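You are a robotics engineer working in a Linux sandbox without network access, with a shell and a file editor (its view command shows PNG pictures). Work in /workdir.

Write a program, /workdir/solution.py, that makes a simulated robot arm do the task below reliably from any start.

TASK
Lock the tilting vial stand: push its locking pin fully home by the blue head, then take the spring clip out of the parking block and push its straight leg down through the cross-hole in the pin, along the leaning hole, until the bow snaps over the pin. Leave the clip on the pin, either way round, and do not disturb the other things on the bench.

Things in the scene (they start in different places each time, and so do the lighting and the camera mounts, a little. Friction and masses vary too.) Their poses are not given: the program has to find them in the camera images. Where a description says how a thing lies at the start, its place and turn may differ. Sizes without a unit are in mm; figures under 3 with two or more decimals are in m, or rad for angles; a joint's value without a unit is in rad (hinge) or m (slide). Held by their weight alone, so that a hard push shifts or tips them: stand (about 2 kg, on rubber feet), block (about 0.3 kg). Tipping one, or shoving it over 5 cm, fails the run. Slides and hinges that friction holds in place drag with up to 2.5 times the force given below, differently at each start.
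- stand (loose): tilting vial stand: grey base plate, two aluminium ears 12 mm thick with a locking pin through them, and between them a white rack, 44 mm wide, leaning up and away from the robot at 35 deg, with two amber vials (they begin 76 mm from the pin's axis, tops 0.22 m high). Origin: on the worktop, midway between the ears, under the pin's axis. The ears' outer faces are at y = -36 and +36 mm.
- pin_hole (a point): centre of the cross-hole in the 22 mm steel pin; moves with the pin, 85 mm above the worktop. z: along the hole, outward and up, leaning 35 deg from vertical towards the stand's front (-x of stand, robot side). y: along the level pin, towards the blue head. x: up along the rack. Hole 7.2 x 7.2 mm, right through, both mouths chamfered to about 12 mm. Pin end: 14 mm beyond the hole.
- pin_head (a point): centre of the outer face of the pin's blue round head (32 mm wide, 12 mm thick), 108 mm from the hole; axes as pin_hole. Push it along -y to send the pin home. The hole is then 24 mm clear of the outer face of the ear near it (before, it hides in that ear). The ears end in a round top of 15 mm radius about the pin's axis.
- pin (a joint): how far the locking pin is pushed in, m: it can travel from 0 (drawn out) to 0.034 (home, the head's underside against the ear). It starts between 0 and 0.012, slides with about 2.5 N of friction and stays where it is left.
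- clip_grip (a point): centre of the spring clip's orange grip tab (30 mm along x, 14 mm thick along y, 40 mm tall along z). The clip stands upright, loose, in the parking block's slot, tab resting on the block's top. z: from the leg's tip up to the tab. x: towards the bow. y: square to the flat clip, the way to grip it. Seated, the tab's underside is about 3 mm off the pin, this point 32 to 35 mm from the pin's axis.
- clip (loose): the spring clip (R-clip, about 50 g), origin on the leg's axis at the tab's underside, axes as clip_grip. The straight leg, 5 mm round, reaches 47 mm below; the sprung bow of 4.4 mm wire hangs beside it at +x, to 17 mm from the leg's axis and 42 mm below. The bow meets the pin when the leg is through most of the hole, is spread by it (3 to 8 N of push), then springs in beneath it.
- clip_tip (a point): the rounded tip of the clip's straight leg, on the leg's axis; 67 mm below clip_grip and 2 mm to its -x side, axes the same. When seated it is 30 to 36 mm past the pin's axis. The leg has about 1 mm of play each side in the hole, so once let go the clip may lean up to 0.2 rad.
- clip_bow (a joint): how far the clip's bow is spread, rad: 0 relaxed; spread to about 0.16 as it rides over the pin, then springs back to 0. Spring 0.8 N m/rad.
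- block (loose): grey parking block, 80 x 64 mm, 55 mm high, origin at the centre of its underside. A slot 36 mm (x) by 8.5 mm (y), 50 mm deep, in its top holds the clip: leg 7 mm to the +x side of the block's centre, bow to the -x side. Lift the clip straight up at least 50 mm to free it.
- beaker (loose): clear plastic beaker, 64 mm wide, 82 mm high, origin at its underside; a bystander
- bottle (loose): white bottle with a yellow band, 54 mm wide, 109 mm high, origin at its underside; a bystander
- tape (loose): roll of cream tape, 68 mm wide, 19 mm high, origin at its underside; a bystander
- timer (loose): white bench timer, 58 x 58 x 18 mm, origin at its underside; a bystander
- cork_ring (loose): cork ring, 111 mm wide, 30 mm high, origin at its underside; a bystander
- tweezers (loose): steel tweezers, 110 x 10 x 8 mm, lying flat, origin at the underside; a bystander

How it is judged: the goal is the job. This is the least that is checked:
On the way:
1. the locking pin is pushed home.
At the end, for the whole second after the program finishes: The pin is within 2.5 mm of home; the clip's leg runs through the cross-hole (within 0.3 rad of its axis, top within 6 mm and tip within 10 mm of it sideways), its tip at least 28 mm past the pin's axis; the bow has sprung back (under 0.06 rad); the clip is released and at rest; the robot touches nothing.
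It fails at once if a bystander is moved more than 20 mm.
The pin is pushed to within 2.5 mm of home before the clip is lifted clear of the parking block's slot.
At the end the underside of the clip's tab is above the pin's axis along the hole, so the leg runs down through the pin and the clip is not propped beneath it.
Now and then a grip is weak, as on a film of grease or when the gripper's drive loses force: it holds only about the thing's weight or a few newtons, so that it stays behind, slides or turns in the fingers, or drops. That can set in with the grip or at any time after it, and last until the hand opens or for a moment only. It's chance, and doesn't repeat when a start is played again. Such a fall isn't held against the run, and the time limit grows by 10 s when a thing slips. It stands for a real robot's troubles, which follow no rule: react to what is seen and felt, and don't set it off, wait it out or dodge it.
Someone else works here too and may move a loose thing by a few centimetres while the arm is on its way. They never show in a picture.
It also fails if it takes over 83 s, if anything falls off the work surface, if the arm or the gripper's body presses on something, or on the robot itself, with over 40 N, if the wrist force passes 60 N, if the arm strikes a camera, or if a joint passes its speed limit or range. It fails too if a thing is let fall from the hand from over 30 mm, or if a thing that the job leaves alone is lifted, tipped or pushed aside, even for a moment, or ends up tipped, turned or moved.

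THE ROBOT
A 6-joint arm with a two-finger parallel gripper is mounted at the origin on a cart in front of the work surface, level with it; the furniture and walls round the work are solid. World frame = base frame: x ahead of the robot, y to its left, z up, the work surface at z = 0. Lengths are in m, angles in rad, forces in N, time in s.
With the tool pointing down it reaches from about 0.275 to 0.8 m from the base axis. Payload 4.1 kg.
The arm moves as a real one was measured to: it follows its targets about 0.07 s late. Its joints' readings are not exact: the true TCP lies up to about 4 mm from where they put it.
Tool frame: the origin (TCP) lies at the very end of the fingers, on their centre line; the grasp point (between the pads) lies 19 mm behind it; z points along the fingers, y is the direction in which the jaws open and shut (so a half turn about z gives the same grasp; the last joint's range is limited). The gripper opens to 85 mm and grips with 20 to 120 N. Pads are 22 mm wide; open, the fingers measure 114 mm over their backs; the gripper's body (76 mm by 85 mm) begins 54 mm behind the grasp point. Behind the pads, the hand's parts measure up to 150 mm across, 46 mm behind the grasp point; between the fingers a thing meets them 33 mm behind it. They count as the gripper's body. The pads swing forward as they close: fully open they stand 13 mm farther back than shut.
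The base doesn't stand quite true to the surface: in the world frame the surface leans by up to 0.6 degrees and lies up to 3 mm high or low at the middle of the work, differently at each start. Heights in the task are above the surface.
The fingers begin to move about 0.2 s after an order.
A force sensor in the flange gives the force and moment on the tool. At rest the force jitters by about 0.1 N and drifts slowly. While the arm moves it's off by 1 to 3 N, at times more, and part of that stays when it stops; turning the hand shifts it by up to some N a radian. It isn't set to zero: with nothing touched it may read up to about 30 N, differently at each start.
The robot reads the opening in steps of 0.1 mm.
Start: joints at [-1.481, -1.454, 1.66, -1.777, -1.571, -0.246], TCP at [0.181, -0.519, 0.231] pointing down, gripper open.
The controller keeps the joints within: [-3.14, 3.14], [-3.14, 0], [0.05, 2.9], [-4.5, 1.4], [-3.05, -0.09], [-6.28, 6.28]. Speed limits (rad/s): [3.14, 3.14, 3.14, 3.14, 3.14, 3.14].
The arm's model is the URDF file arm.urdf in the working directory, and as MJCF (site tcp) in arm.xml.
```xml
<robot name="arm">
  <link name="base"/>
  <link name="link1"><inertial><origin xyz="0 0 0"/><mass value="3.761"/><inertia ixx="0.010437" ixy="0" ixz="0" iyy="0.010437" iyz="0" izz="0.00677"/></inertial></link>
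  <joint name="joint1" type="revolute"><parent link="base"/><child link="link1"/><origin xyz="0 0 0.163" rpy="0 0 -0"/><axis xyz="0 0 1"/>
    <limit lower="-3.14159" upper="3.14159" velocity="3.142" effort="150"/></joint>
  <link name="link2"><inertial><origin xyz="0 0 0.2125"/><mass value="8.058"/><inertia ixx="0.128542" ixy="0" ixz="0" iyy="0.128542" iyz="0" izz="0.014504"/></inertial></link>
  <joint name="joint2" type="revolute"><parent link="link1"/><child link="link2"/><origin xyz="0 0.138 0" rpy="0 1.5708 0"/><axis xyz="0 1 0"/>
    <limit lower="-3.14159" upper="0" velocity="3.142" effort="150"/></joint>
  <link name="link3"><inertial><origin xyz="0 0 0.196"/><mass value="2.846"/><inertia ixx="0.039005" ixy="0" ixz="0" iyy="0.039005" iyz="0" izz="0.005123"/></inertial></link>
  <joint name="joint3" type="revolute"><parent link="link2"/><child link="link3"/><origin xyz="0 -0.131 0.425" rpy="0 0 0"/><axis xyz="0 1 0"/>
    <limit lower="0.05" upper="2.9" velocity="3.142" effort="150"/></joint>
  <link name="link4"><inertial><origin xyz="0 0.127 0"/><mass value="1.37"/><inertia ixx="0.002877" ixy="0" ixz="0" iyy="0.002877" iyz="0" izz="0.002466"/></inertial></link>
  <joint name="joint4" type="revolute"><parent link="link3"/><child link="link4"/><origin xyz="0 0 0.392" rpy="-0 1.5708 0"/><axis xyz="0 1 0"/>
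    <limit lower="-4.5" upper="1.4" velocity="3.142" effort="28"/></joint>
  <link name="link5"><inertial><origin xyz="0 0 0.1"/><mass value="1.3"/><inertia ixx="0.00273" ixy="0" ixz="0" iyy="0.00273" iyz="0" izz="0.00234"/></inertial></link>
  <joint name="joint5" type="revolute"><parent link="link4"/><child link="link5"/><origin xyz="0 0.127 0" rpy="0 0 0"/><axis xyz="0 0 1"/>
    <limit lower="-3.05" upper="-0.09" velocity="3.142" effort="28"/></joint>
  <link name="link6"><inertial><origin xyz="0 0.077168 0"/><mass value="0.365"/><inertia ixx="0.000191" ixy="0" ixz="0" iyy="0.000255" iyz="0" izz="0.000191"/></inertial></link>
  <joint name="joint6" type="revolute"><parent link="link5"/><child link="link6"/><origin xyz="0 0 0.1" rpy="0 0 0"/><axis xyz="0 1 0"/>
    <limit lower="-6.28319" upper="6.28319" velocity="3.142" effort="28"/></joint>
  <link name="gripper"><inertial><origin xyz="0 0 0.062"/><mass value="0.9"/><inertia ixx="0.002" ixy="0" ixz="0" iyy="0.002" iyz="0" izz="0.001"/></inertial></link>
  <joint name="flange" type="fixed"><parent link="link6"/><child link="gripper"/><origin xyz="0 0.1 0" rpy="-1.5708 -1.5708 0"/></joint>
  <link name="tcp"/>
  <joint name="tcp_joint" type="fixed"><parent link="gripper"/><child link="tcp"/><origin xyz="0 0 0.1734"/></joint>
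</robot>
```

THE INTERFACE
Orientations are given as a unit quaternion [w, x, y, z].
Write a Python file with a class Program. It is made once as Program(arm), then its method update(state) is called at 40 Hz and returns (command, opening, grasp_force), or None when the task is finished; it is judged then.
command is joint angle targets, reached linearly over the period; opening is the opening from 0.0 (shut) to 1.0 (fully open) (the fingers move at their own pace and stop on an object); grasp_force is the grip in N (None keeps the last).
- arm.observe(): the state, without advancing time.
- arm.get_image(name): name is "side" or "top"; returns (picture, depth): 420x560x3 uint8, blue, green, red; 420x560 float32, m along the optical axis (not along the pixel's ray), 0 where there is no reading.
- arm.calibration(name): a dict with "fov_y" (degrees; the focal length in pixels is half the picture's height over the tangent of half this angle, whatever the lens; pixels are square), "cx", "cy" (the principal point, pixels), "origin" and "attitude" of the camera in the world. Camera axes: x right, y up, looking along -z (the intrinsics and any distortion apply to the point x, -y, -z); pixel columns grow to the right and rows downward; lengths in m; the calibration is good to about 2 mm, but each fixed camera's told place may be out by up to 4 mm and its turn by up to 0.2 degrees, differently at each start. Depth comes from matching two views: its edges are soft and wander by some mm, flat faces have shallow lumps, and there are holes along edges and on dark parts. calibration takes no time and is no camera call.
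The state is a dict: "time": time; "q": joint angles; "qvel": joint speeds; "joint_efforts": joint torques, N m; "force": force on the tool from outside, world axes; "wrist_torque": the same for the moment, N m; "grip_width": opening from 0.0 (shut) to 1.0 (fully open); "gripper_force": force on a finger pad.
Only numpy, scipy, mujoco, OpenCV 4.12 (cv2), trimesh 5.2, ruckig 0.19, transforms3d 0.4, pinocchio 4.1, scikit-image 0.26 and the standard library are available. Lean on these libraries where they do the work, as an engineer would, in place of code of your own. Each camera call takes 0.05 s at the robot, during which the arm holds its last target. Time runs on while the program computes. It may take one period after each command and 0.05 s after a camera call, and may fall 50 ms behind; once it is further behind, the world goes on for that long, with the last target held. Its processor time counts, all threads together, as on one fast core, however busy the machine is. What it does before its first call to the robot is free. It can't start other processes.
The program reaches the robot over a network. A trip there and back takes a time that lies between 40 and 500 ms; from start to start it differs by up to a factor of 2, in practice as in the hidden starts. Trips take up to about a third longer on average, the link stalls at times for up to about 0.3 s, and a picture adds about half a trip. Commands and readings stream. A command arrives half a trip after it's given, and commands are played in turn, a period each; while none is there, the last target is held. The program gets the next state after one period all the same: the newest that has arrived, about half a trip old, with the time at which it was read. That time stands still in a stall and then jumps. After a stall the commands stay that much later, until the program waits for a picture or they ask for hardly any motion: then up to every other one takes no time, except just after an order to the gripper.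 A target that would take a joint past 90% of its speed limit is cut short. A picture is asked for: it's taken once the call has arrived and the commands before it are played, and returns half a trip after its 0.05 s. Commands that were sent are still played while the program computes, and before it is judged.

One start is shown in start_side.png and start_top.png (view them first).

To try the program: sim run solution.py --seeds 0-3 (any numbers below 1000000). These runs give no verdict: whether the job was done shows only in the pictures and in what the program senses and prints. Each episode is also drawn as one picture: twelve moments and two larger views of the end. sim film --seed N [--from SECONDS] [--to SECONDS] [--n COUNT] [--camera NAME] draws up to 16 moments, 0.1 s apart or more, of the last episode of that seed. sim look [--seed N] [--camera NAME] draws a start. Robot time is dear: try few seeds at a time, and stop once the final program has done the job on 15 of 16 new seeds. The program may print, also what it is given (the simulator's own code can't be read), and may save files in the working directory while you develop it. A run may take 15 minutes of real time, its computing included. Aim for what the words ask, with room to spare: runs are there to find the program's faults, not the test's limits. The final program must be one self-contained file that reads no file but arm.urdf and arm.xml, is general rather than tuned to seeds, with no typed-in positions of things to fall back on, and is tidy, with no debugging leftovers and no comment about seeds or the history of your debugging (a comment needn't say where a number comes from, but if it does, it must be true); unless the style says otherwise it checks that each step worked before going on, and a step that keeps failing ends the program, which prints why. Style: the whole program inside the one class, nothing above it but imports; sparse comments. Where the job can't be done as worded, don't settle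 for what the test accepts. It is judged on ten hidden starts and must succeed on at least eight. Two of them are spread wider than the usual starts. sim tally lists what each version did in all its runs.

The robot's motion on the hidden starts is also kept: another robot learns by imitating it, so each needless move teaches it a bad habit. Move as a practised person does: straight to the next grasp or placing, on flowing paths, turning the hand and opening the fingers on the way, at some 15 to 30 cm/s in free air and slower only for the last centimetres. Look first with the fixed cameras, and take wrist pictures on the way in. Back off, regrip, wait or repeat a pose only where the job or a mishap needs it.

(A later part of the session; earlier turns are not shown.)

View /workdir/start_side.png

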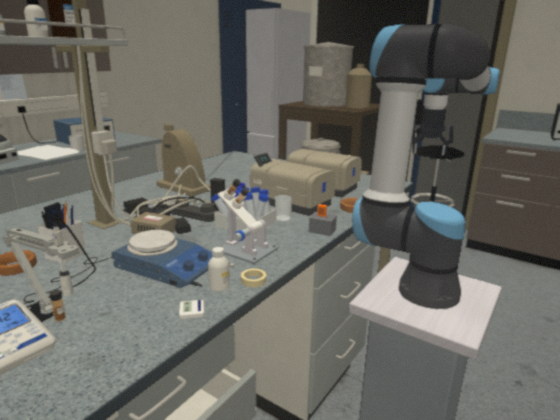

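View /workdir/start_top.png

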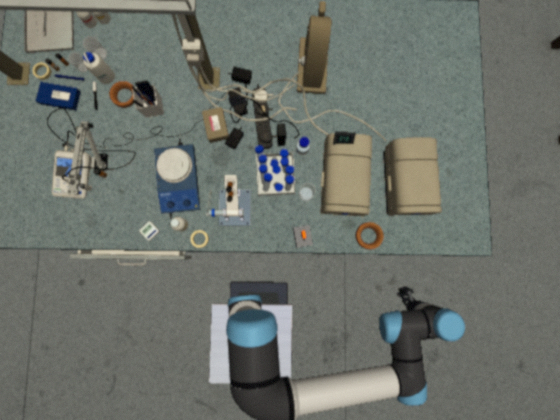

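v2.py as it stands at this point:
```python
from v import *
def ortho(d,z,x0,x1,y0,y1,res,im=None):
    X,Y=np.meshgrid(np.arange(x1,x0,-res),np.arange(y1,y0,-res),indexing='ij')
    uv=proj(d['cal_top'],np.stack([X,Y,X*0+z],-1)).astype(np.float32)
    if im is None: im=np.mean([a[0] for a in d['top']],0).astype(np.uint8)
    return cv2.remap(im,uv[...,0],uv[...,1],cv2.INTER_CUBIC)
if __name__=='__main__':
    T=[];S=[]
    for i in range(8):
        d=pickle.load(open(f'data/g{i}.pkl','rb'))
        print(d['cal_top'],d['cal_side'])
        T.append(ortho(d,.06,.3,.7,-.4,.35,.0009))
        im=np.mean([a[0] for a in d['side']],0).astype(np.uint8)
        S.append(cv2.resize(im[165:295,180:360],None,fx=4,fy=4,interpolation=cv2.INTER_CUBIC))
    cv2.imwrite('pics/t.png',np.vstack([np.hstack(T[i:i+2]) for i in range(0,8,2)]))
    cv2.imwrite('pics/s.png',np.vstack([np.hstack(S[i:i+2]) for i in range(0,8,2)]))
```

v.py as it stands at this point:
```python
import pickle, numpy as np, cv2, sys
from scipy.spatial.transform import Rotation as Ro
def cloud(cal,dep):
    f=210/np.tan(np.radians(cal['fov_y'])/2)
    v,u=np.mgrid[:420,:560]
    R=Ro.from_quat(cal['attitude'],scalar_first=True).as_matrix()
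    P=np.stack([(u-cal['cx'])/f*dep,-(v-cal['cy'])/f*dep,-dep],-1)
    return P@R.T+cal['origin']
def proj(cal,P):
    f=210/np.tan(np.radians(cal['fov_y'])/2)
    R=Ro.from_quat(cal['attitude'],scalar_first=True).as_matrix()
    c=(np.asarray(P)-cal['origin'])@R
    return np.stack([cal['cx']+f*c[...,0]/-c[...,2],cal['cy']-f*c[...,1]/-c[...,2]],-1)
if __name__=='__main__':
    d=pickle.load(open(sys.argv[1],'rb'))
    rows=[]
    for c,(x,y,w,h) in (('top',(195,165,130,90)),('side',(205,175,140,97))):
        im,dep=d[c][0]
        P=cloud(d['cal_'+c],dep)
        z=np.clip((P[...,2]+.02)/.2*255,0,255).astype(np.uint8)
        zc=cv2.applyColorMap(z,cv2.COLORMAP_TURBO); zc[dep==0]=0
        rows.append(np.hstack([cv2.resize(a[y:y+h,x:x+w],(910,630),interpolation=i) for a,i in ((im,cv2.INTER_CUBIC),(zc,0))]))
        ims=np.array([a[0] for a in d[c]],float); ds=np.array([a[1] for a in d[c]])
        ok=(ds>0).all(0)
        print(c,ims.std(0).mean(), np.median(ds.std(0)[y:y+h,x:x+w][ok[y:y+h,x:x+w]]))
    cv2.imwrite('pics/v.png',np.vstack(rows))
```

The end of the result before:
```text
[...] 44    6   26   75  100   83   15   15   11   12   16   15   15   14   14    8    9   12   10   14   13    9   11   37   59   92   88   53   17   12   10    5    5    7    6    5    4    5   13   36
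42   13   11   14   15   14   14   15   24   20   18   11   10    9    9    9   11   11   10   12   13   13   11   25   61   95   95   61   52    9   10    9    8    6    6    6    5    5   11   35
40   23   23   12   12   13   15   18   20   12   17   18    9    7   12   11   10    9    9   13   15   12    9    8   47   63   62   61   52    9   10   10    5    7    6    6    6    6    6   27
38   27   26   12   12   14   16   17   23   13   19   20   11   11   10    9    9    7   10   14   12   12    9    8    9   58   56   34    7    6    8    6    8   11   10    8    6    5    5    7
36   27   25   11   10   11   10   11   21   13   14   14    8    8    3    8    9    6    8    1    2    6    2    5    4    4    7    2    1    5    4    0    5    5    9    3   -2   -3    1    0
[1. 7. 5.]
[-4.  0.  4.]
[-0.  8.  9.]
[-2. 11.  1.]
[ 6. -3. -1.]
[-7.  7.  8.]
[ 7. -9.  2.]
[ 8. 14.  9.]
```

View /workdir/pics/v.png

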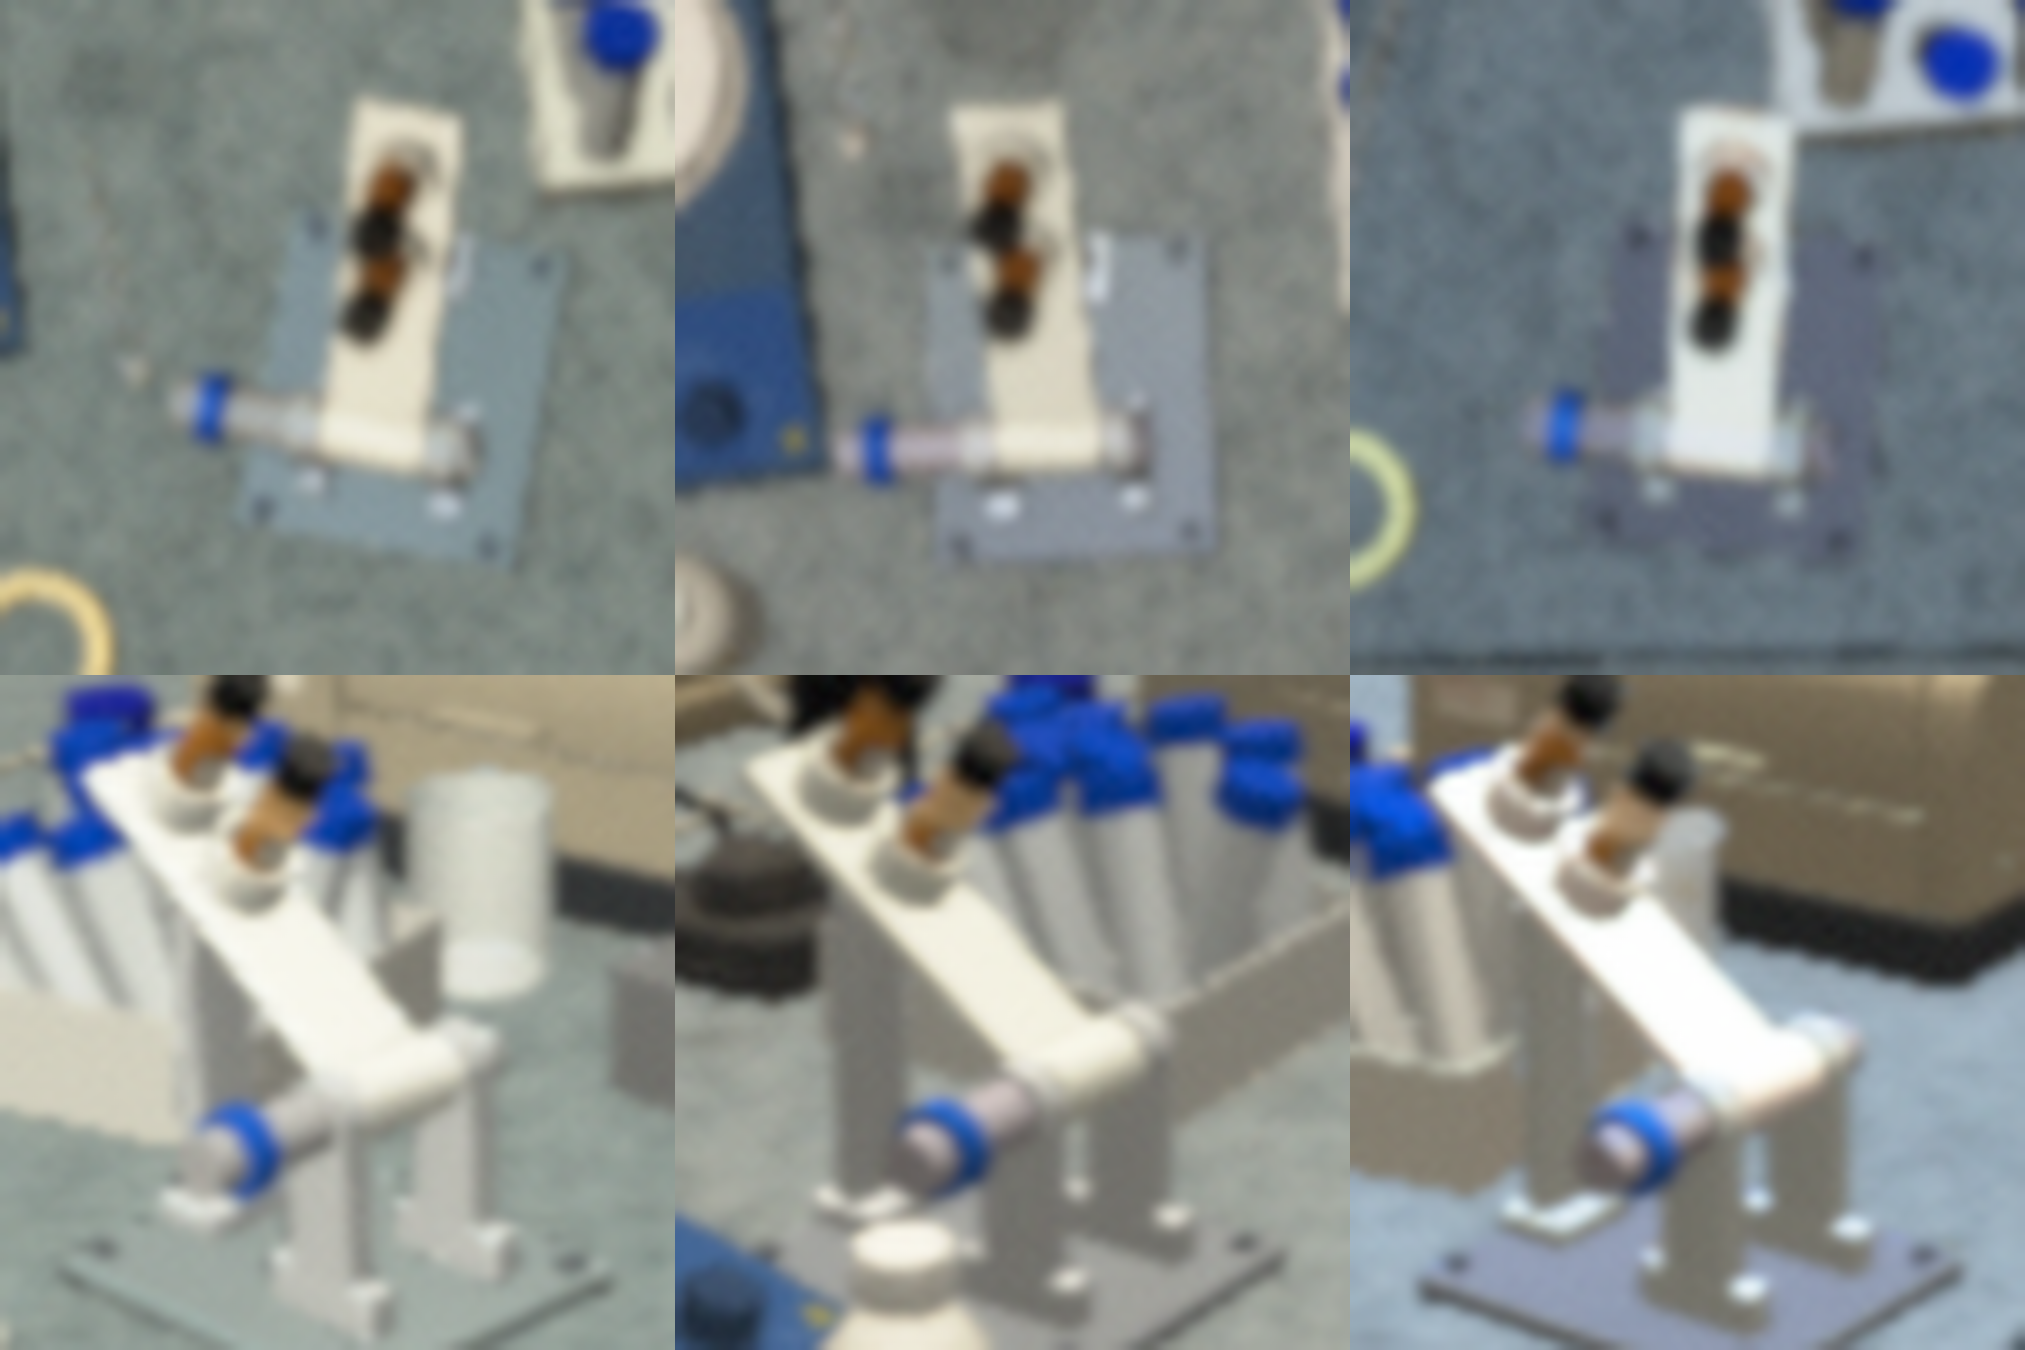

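```bash
cd /workdir; cat > fitlib.py <<'E'
import numpy as np, cv2, pickle
from scipy.spatial.transform import Rotation as Ro
cv2.setNumThreads(1)
def pose(p=(0,0,0),yaw=0,pitch=0):
    T=np.eye(4); c,s,C,S=np.cos(yaw),np.sin(yaw),np.cos(pitch),np.sin(pitch)
    T[:3,:3]=[[c*C,-s,c*S],[s*C,c,s*S],[-S,0,C]]; T[:3,3]=p; return T
def prism(a,b):
    n=len(a); c=np.vstack([a,b]).mean(0)
    F=[np.array([a[i],a[(i+1)%n],b[(i+1)%n],b[i]]) for i in range(n)]+[a,b]
    F=[np.vstack([f]+[f[-1:]]*(12-len(f))) for f in F]
    F=np.array(F)/1000
    N=np.cross(F[:,1]-F[:,0],F[:,2]-F[:,1]); N/=np.linalg.norm(N,axis=1)[:,None]
    N*=np.sign(((F[:,0]-c/1000)*N).sum(1))[:,None]
    return F,N
def box(x0,x1,y0,y1,z0,z1):
    r=np.array([[x0,y0],[x1,y0],[x1,y1],[x0,y1]],float)
    return prism(np.c_[r,[z0]*4],np.c_[r,[z1]*4])
def rod(a,b,r,n=12):
    a,b=np.array(a,float),np.array(b,float); d=(b-a)/np.linalg.norm(b-a)
    u=np.cross(d,[0,1,0]) if abs(d[1])<.9 else np.cross(d,[0,0,1]); u/=np.linalg.norm(u); v=np.cross(d,u)
    t=np.arange(n)*2*np.pi/n; k=r*np.sqrt(2*np.pi/n/np.sin(2*np.pi/n))
    ring=k*(np.cos(t)[:,None]*u+np.sin(t)[:,None]*v)
    return prism(a+ring,b+ring)
def model(parts):
    # parts: (frame, material, layer, (F,N))
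    mats=sorted({p[1] for p in parts})
    cat=lambda f: np.concatenate([np.repeat([f(p)],len(p[3][0]),0) for p in parts])
    return dict(F=np.concatenate([p[3][0] for p in parts]),N=np.concatenate([p[3][1] for p in parts]),
      frame=cat(lambda p:p[0]),mat=cat(lambda p:mats.index(p[1])),layer=cat(lambda p:p[2]),
      C=cat(lambda p:p[3][0][:-2,:4].mean((0,1))),mats=mats)
class Cam:
    def __init__(s,cal,im):
        s.f=210/np.tan(np.radians(cal['fov_y'])/2); s.c=np.array([cal['cx'],cal['cy']])
        s.R=Ro.from_quat(cal['attitude'],scalar_first=True).as_matrix()*[1,-1,-1]; s.o=np.array(cal['origin']); s.im=im.astype(np.float32)
    def proj(s,P):
        c=(P-s.o)@s.R; return s.c+s.f*c[...,:2]/c[...,2:]
    def ray(s,uv): return np.r_[(np.array(uv)-s.c)/s.f,1]@s.R.T
    def at(s,uv,z): r=s.ray(uv); return s.o+r*(z-s.o[2])/r[2]
S=6
SIG=[.8]
def place(m,Ts):
    T=np.array(Ts)[m['frame']]; R=T[:,:3,:3].transpose(0,2,1); t=T[:,None,:3,3]
    return m['F']@R+t,(m['N'][:,None]@R)[:,0],(m['C'][:,None]@R+t)[:,0]
def labels(cam,m,Ts,lo,size):
    F,N,C=place(m,Ts)
    vis=np.flatnonzero(((cam.o-F[:,0])*N).sum(1)>0)
    vis=vis[np.lexsort((-np.linalg.norm(C[vis]-cam.o,axis=1),m['layer'][vis]))]
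    uv=np.rint(((cam.proj(F[vis])-lo+.5)*S-.5)*16).astype(np.int32)
    L=np.zeros((size[1]*S,size[0]*S),np.uint8)
    for i,p in zip(vis,uv): cv2.fillConvexPoly(L,p,int(i)+1,8,4)
    return L,N
def shrink(L,lut,sig):
    a=cv2.resize(np.take(lut,L,axis=0),(L.shape[1]//S,L.shape[0]//S),interpolation=cv2.INTER_AREA)
    return cv2.GaussianBlur(a,(0,0),sig)
def coverage(L,B,sig):
    h,w=L.shape[0]//S,L.shape[1]//S
    idx=(np.arange(h*S)//S*w)[:,None]+np.arange(w*S)//S
    from scipy.sparse import coo_matrix
    k=L>0
    A=coo_matrix((np.full(k.sum(),1/S**2,np.float32),(idx[k],L[k]-1)),shape=(h*w,len(B)))@B
    return cv2.GaussianBlur(A.reshape(h,w,-1),(0,0),sig).reshape(h*w,-1)
def linearise(cam,m,frames,x,steps,extra=0.,dbg=None,models=None):
    sig=np.hypot(SIG[0],extra)
    Ts=frames(x); uv=cam.proj(place(m,Ts)[0]).reshape(-1,2)
    lo=np.floor(uv.min(0)-6).astype(int); hi=np.ceil(uv.max(0)+7).astype(int); size=hi-lo
    I=cam.im[lo[1]:hi[1],lo[0]:hi[0]]
    if extra: I=cv2.GaussianBlur(I,(0,0),extra)
    L,N=labels(cam,m,Ts,lo,size)
    nm=len(m['mats']); B=np.zeros((len(N),nm,4),np.float32); B[np.arange(len(N)),m['mat']]=np.c_[np.ones(len(N)),N]; B=B.reshape(len(N),-1)
    A=coverage(L,B,sig); al=A[:,::4].sum(1).reshape(I.shape[:2]+(1,))
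    wt=np.exp(-al/.03).astype(np.float32)+1e-12
    bg=cv2.GaussianBlur(I*wt,(0,0),1.5+extra)/cv2.GaussianBlur(wt,(0,0),1.5+extra)[...,None]
    y=(I-(1-al)*bg).reshape(-1,3); use=al.ravel()>.02
    A=A[use]; y=y[use]; w=np.ones(len(y),np.float32)
    for k in range(2):
        Aw=A*w[:,None]
        col=np.linalg.solve(Aw.T@A+np.diag(np.tile([1e-3,.3,.3,.3],nm)),Aw.T@y)
        r=y-A@col; w=1/(1+(r**2).mean(1)/10**2)
    lut=np.vstack([np.zeros(4),np.c_[B@col,np.ones(len(B))]]).astype(np.float32)
    def img(x,m=m):
        a=shrink(labels(cam,m,frames(x),lo,size)[0],lut,sig); return a[...,:3]+(1-a[...,3:])*bg
    if dbg is not None: dbg.append((I,img(x)))
    J=[((img(x+d)-img(x-d)).reshape(-1,3)[use]/2/d.sum()) for d in np.diag(steps) if d.any()]
    if models: J+=[(img(x,a)-img(x,b)).reshape(-1,3)[use]/h for a,b,h in models]
    J=np.array(J); sw=np.sqrt(w)[:,None]
    J=J*sw; As=A*sw
    J=J-As@np.linalg.solve(As.T@As+np.diag(np.tile([1e-3,.3,.3,.3],nm)),As.T@J)
    J=J.reshape(len(J),-1)
    return J@J.T/100,J@(r*sw).ravel()/100,float(np.sqrt((r**2).mean()))
def fit(cam,m,frames,x,steps,sched=(2,2,1,1,0,0,0),dbg=None):
    x=np.array(x,float); steps=np.array(steps,float); k=steps>0
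    for i,e in enumerate(sched):
        H,g,c=linearise(cam,m,frames,x,steps,e,dbg if i==len(sched)-1 else None)
        x[k]+=np.clip(np.linalg.solve(H+np.diag(.05/steps[k]**2),g),-4*steps[k],4*steps[k])
    return x,c,np.sqrt(np.diag(np.linalg.inv(H+np.diag(1e-3/steps[k]**2))))
LEAN=np.radians(35)
G0=dict(px0=-45,px1=105,py=60,pz=10,rl=160,rz=4,rzb=-4,hub=15,v1=92,v2=135,hr=16,hh=20,vr=10,vh=48,ch=62,cr=10,stub=16,pox0=84,pox1=98,poy=16,foot=27,fz=20,rw=22,hdr=16,hdy=0,ear=15,pend=0,hz=0)
def stand_model(g):
    globals().update(g); Y=lambda a,b,r: rod((0,a,0),(0,b,0),r)
    P=[(0,'plate',0,box(px0,px1,-py,py,pz-6,pz)),(0,'post',1,box(pox0,pox1,-poy,poy,pz,135)),
       (1,'rack',3,box(0,rl,-rw,rw,rzb,rz)),(1,'rack',4,Y(-rw,rw,hub)),
       (2,'pin',4,Y(-40+pend,-36,11)),(2,'pin',4,Y(36,70,11)),(2,'head',4,Y(70+hdy,82+hdy,hdr)),(2,'pin',4,Y(82+hdy,82+stub,11))]
    for a,b in ((-36,-24),(24,36)):
        P+=[(0,'ear',1,box(-foot,foot,a,b,pz,fz)),(0,'ear',2,box(-ear,ear,a,b,fz,85)),(1,'ear',4,Y(a,b,ear))]
    for v in (v1,v2):
        P+=[(1,'cup',5,rod((v,0,rz),(v,0,hh),hr)),(1,'vial',6,rod((v,0,hh),(v,0,vh),vr,8)),(1,'cap',7,rod((v,0,vh),(v,0,ch),cr,8))]
    return model(P)
def stand_frames(x):
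    T=pose(x[:3],x[3]); A=T@pose((0,0,.085),0,-LEAN)
    return [T,A,A@pose((0,-x[4],0))]
def show(dbg,fn,k=6,cols=4):
    t=[]
    for I,M in dbg:
        a=np.zeros((80,3*75,3),np.uint8)
        for j,b in enumerate((I,M,128+2*(I-M))):
            b=np.clip(b,0,255)[:80,:75]; a[:b.shape[0],j*75:j*75+b.shape[1]]=b
        t.append(cv2.resize(a,None,fx=k,fy=k,interpolation=cv2.INTER_CUBIC))
    while len(t)%cols: t.append(t[0]*0)
    cv2.imwrite(fn,np.vstack([np.hstack(t[i:i+cols]) for i in range(0,len(t),cols)]))
E
cat > t1.py <<'E'
from fitlib import *
import time
D=[pickle.load(open(f'data/g{i}.pkl','rb')) for i in range(8)]
# hub centre and rack tip read off the mosaic
hub=[(290,242),(1097,147),(327,692),(1098,635),(336,1180),(1212,1170),(330,1544),(1098,1437)]
yaw=[8,12,-12,0,-11,-6,0,-8]
m=stand_model(G0); dbg=[]; X=[]
for i,d in enumerate(D):
    ct=Cam(d['cal_top'],np.mean([a[0] for a in d['top']],0)); cs=Cam(d['cal_side'],np.mean([a[0] for a in d['side']],0))
    u,v=hub[i]; p=np.array([.7-(v%445)*.0009,.35-(u%834)*.0009,.06]); p=ct.at(ct.proj(p),.088)
    t=time.time()
    x,c,sd=fit(ct,m,stand_frames,[p[0],p[1],0,np.radians(yaw[i]),.006],[.001,.001,0,.015,.001],dbg=dbg)
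    x2,c2,sd2=fit(cs,m,stand_frames,x,[.001,.001,0,.015,.001],sched=(3,3,2,2,1,1,0,0,0),dbg=dbg)
    print(np.round(x*1000,1),round(c,1),np.round(x2*1000,1),round(c2,1),time.time()-t); X.append((x,x2))
pickle.dump(X,open('data/X.pk','wb'))
show(dbg[:8],'pics/v.png',4,2)
E
export OMP_NUM_THREADS=1 OPENBLAS_NUM_THREADS=1; python t1.py
```

View /workdir/pics/v.png

```text
[479.3  87.    0.  138.3  10. ] 11.9 [472.5  95.3   0.  134.3  13.8] 19.2 0.9407892227172852
[562.1 108.9   0.  210.1   1.3] 9.6 [5.661e+02 9.960e+01 0.000e+00 2.202e+02 5.000e-01] 19.9 0.6324892044067383
[ 476.2   56.6    0.  -217.5    7.5] 11.6 [ 474.2   64.9    0.  -235.4    5.5] 15.6 0.6155762672424316
[524.7 105.5   0.   38.7   4.6] 13.3 [529.3 104.3   0.   13.1   5.4] 19.0 0.6476137638092041
[ 438.    48.1    0.  -212.4    5.2] 10.8 [ 444.2   39.3    0.  -212.     1.3] 16.1 0.38907504081726074
[ 445.4    8.8    0.  -122.9   10.7] 11.7 [ 444.9    8.5    0.  -124.6    6.5] 18.6 0.40398502349853516
[507.6  49.3   0.   26.6   4.4] 10.4 [514.2  42.7   0.    3.9   6.3] 15.5 0.39653563499450684
[ 602.3  109.6    0.  -143.2    4.6] 14.1 [ 606.8  108.5    0.  -165.5    3.3] 21.4 0.4309101104736328
```

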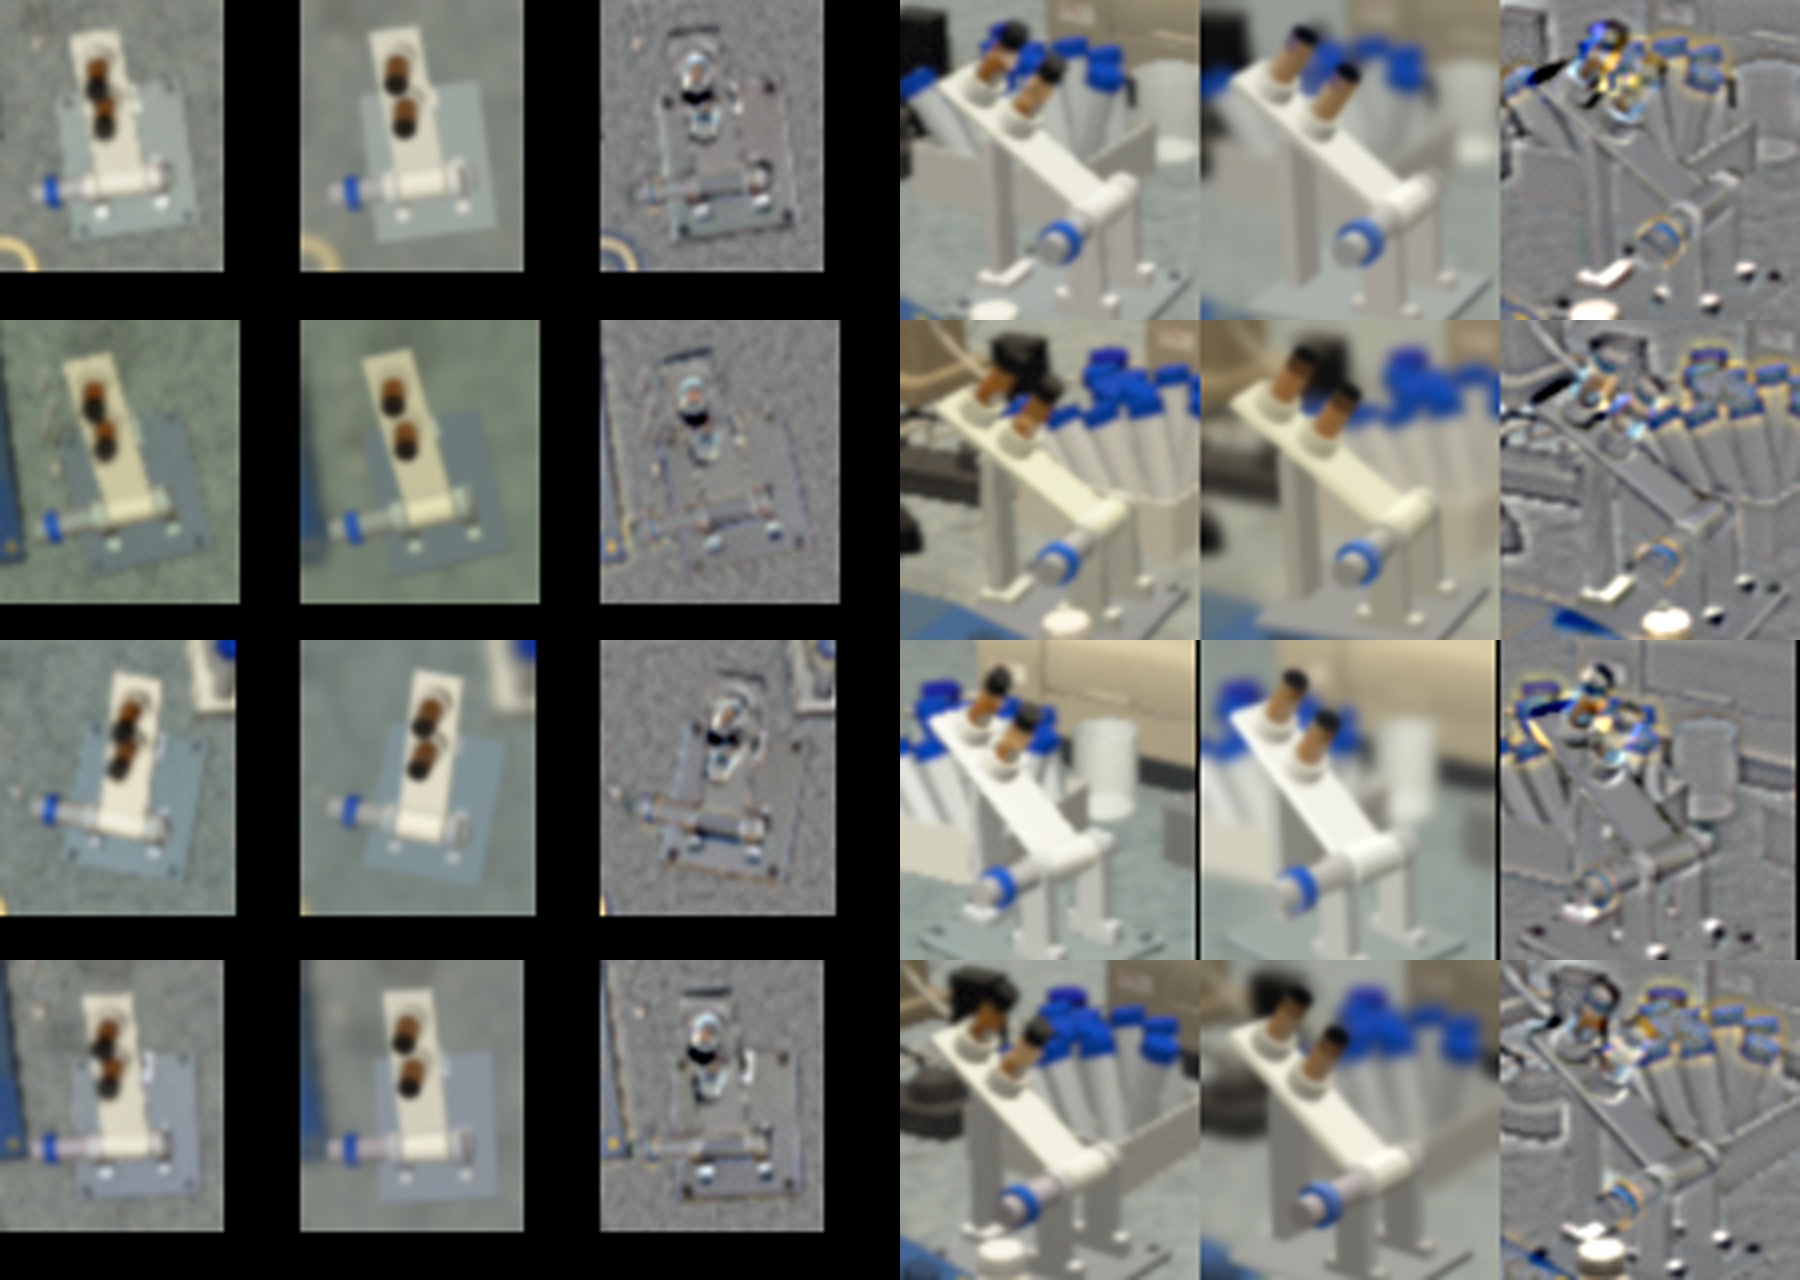

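```bash
cd /workdir; python - <<'E'
s=open('fitlib.py').read()
s=s.replace("pend=0,hz=0)","pend=0,bx0=-35,bx1=92,by=50,br=4,fx0=78,fx1=100,fy=25,pfz=16,fw=7)")
s=s.replace("    for a,b in ((-36","""    P+=[(0,'bolt',.5,rod((x,y,pz),(x,y,pz+1),br,6)) for x in (bx0,bx1) for y in (-by,by)]
    P+=[(0,'ear',.7,box(fx0,fx1,-fy,fy,pz,pfz))]
    for a,b in ((-36""")
s=s.replace("(0,'post',1","(0,'ear',1").replace("box(-foot,foot,a,b,pz,fz)","box(-foot,foot,(a+b)/2-fw,(a+b)/2+fw,pz,fz)").replace("(1,'ear',4","(1,'rim',4")
open('fitlib.py','w').write(s)
E
cat > t2.py <<'E'
from fitlib import *
import fitlib, sys, os
from multiprocessing import Pool
D=[pickle.load(open(f'data/g{i}.pkl','rb')) for i in range(8)]
X=pickle.load(open('data/X.pk','rb'))
cams=[Cam(d['cal_'+c],np.mean([a[0] for a in d[c]],0)) for d in D for c in ('top','side')]
xs=[x for p in X for x in p]
g=dict(G0,rl=152,v1=90,v2=130,ch=66); 
if os.path.exists('data/G.pk'): g.update(pickle.load(open('data/G.pk','rb')))
keys=[k for k in g if k not in ('rw','hdr','hdy','ear','pend')]
st=[.001,.001,0,.015,.001]
def one(a):
    i,g,x,e,sg=a; SIG[0]=sg
    ms=[(stand_model(dict(g,**{k:g[k]+.8})),stand_model(dict(g,**{k:g[k]-.8})),1.6) for k in keys]
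    m=stand_model(g)
    x,_,_=fit(cams[i],m,stand_frames,x,st,sched=(e,e))
    H,b,c=linearise(cams[i],m,stand_frames,x,st,e,models=ms)
    K=H[4:,:4]@np.linalg.inv(H[:4,:4])
    return x,H[4:,4:]-K@H[:4,4:],b[4:]-K@b[:4],c
with Pool(4) as p:
  for it,e in enumerate([1,1,1,.5,.5]+[0]*14):
    R=p.map(one,[(i,g,xs[i],e,.75) for i in range(16)])
    xs=[r[0] for r in R]; d=np.linalg.solve(sum(r[1] for r in R)+np.eye(len(keys)),sum(r[2] for r in R))
    for k,v in zip(keys,np.clip(1.3*d,-2,2)): g[k]+=v
    print(it,np.mean([r[3] for r in R[::2]]),np.mean([r[3] for r in R[1::2]]))
print({k:round(float(v),1) for k,v in g.items()})
pickle.dump(g,open('data/G.pk','wb')); pickle.dump(list(zip(xs[::2],xs[1::2])),open('data/X.pk','wb'))
m=stand_model(g)
for sg in (.5,.6,.7,.8,.9,1):
    SIG[0]=sg; print(sg,np.mean([linearise(cams[i],m,stand_frames,xs[i],st)[2] for i in range(16)]))
SIG[0]=.75; dbg=[]
np.set_printoptions(suppress=True,precision=1)
for i in range(16): linearise(cams[i],m,stand_frames,xs[i],st,dbg=dbg); print(xs[i]*1000)
show(dbg[:8],'pics/v.png',4,2)
E
export OMP_NUM_THREADS=1 OPENBLAS_NUM_THREADS=1; python t2.py
```

View /workdir/pics/v.png

```text
0 5.699210637755926 13.876298775967294
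1 4.485097275384993 12.570156756848743
2 4.196535788013403 11.932229218199815
3 5.333482450572443 13.403805142440895
4 5.248612673733666 13.216953738315784
5 5.858490433133528 13.63319766679722
6 5.895135567721089 13.61703930645128
7 5.857602499676708 13.628145132675623
8 5.8489011396547745 13.641126246958844
9 5.854311575217005 13.659785453889917
10 5.868679556879062 13.6510142266633
11 5.86742044464527 13.639129084015167
12 5.863808324120375 13.651493039242105
13 5.84648487963873 13.660006904480216
14 5.8744333760872856 13.64201812427591
15 5.89676873601663 13.635627022785116
16 5.887288135341052 13.635706613260016
17 5.8836778888880215 13.638594554653661
18 5.885505341484572 13.648249041929983
{'px0': -46.0, 'px1': 101.7, 'py': 66.1, 'pz': 8.5, 'rl': 155.2, 'rz': 3.9, 'rzb': -1.4, 'hub': 13.3, 'v1': 92.2, 'v2': 130.1, 'hr': 14.4, 'hh': 21.8, 'vr': 9.3, 'vh': 59.1, 'ch': 72.3, 'cr': 9.6, 'stub': 10.0, 'pox0': 85.0, 'pox1': 96.6, 'poy': 12.7, 'foot': 24.6, 'fz': 25.4, 'rw': 22.0, 'hdr': 16.0, 'hdy': 0.0, 'ear': 15.0, 'pend': 0.0, 'bx0': -35.3, 'bx1': 95.5, 'by': 52.3, 'br': 6.2, 'fx0': 73.9, 'fx1': 103.4, 'fy': 18.2, 'pfz': 15.1, 'fw': 5.6}
0.5 11.313843650876041
0.6 10.39200346183051
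0.7 9.879970215148063
0.8 9.669628194597266
0.9 9.643878793704026
1 9.823164848288773
[481.7  86.7   0.  148.5   9. ]
[473.7  92.8   0.  146.9   8. ]
[563.8 109.1   0.  216.1   1. ]
[566.3 101.6   0.  230.2  -1.6]
[ 479.3   55.7    0.  -210.5    6.8]
[ 476.3   63.8    0.  -207.9    4.6]
[527.  105.7   0.   39.2   3.7]
[531.5 103.5   0.   32.1   1.1]
[ 440.8   47.2    0.  -207.5    4.6]
[ 446.5   39.2    0.  -197.5    1.9]
[ 448.2    8.3    0.  -119.2   10.2]
[ 447.4    8.5    0.  -116.3    7.9]
[509.7  49.2   0.   34.7   3.5]
[516.4  41.    0.   29.5   1.9]
[ 605.4  109.5    0.  -141.6    4.9]
[ 610.5  107.3    0.  -149.7    3.7]
```

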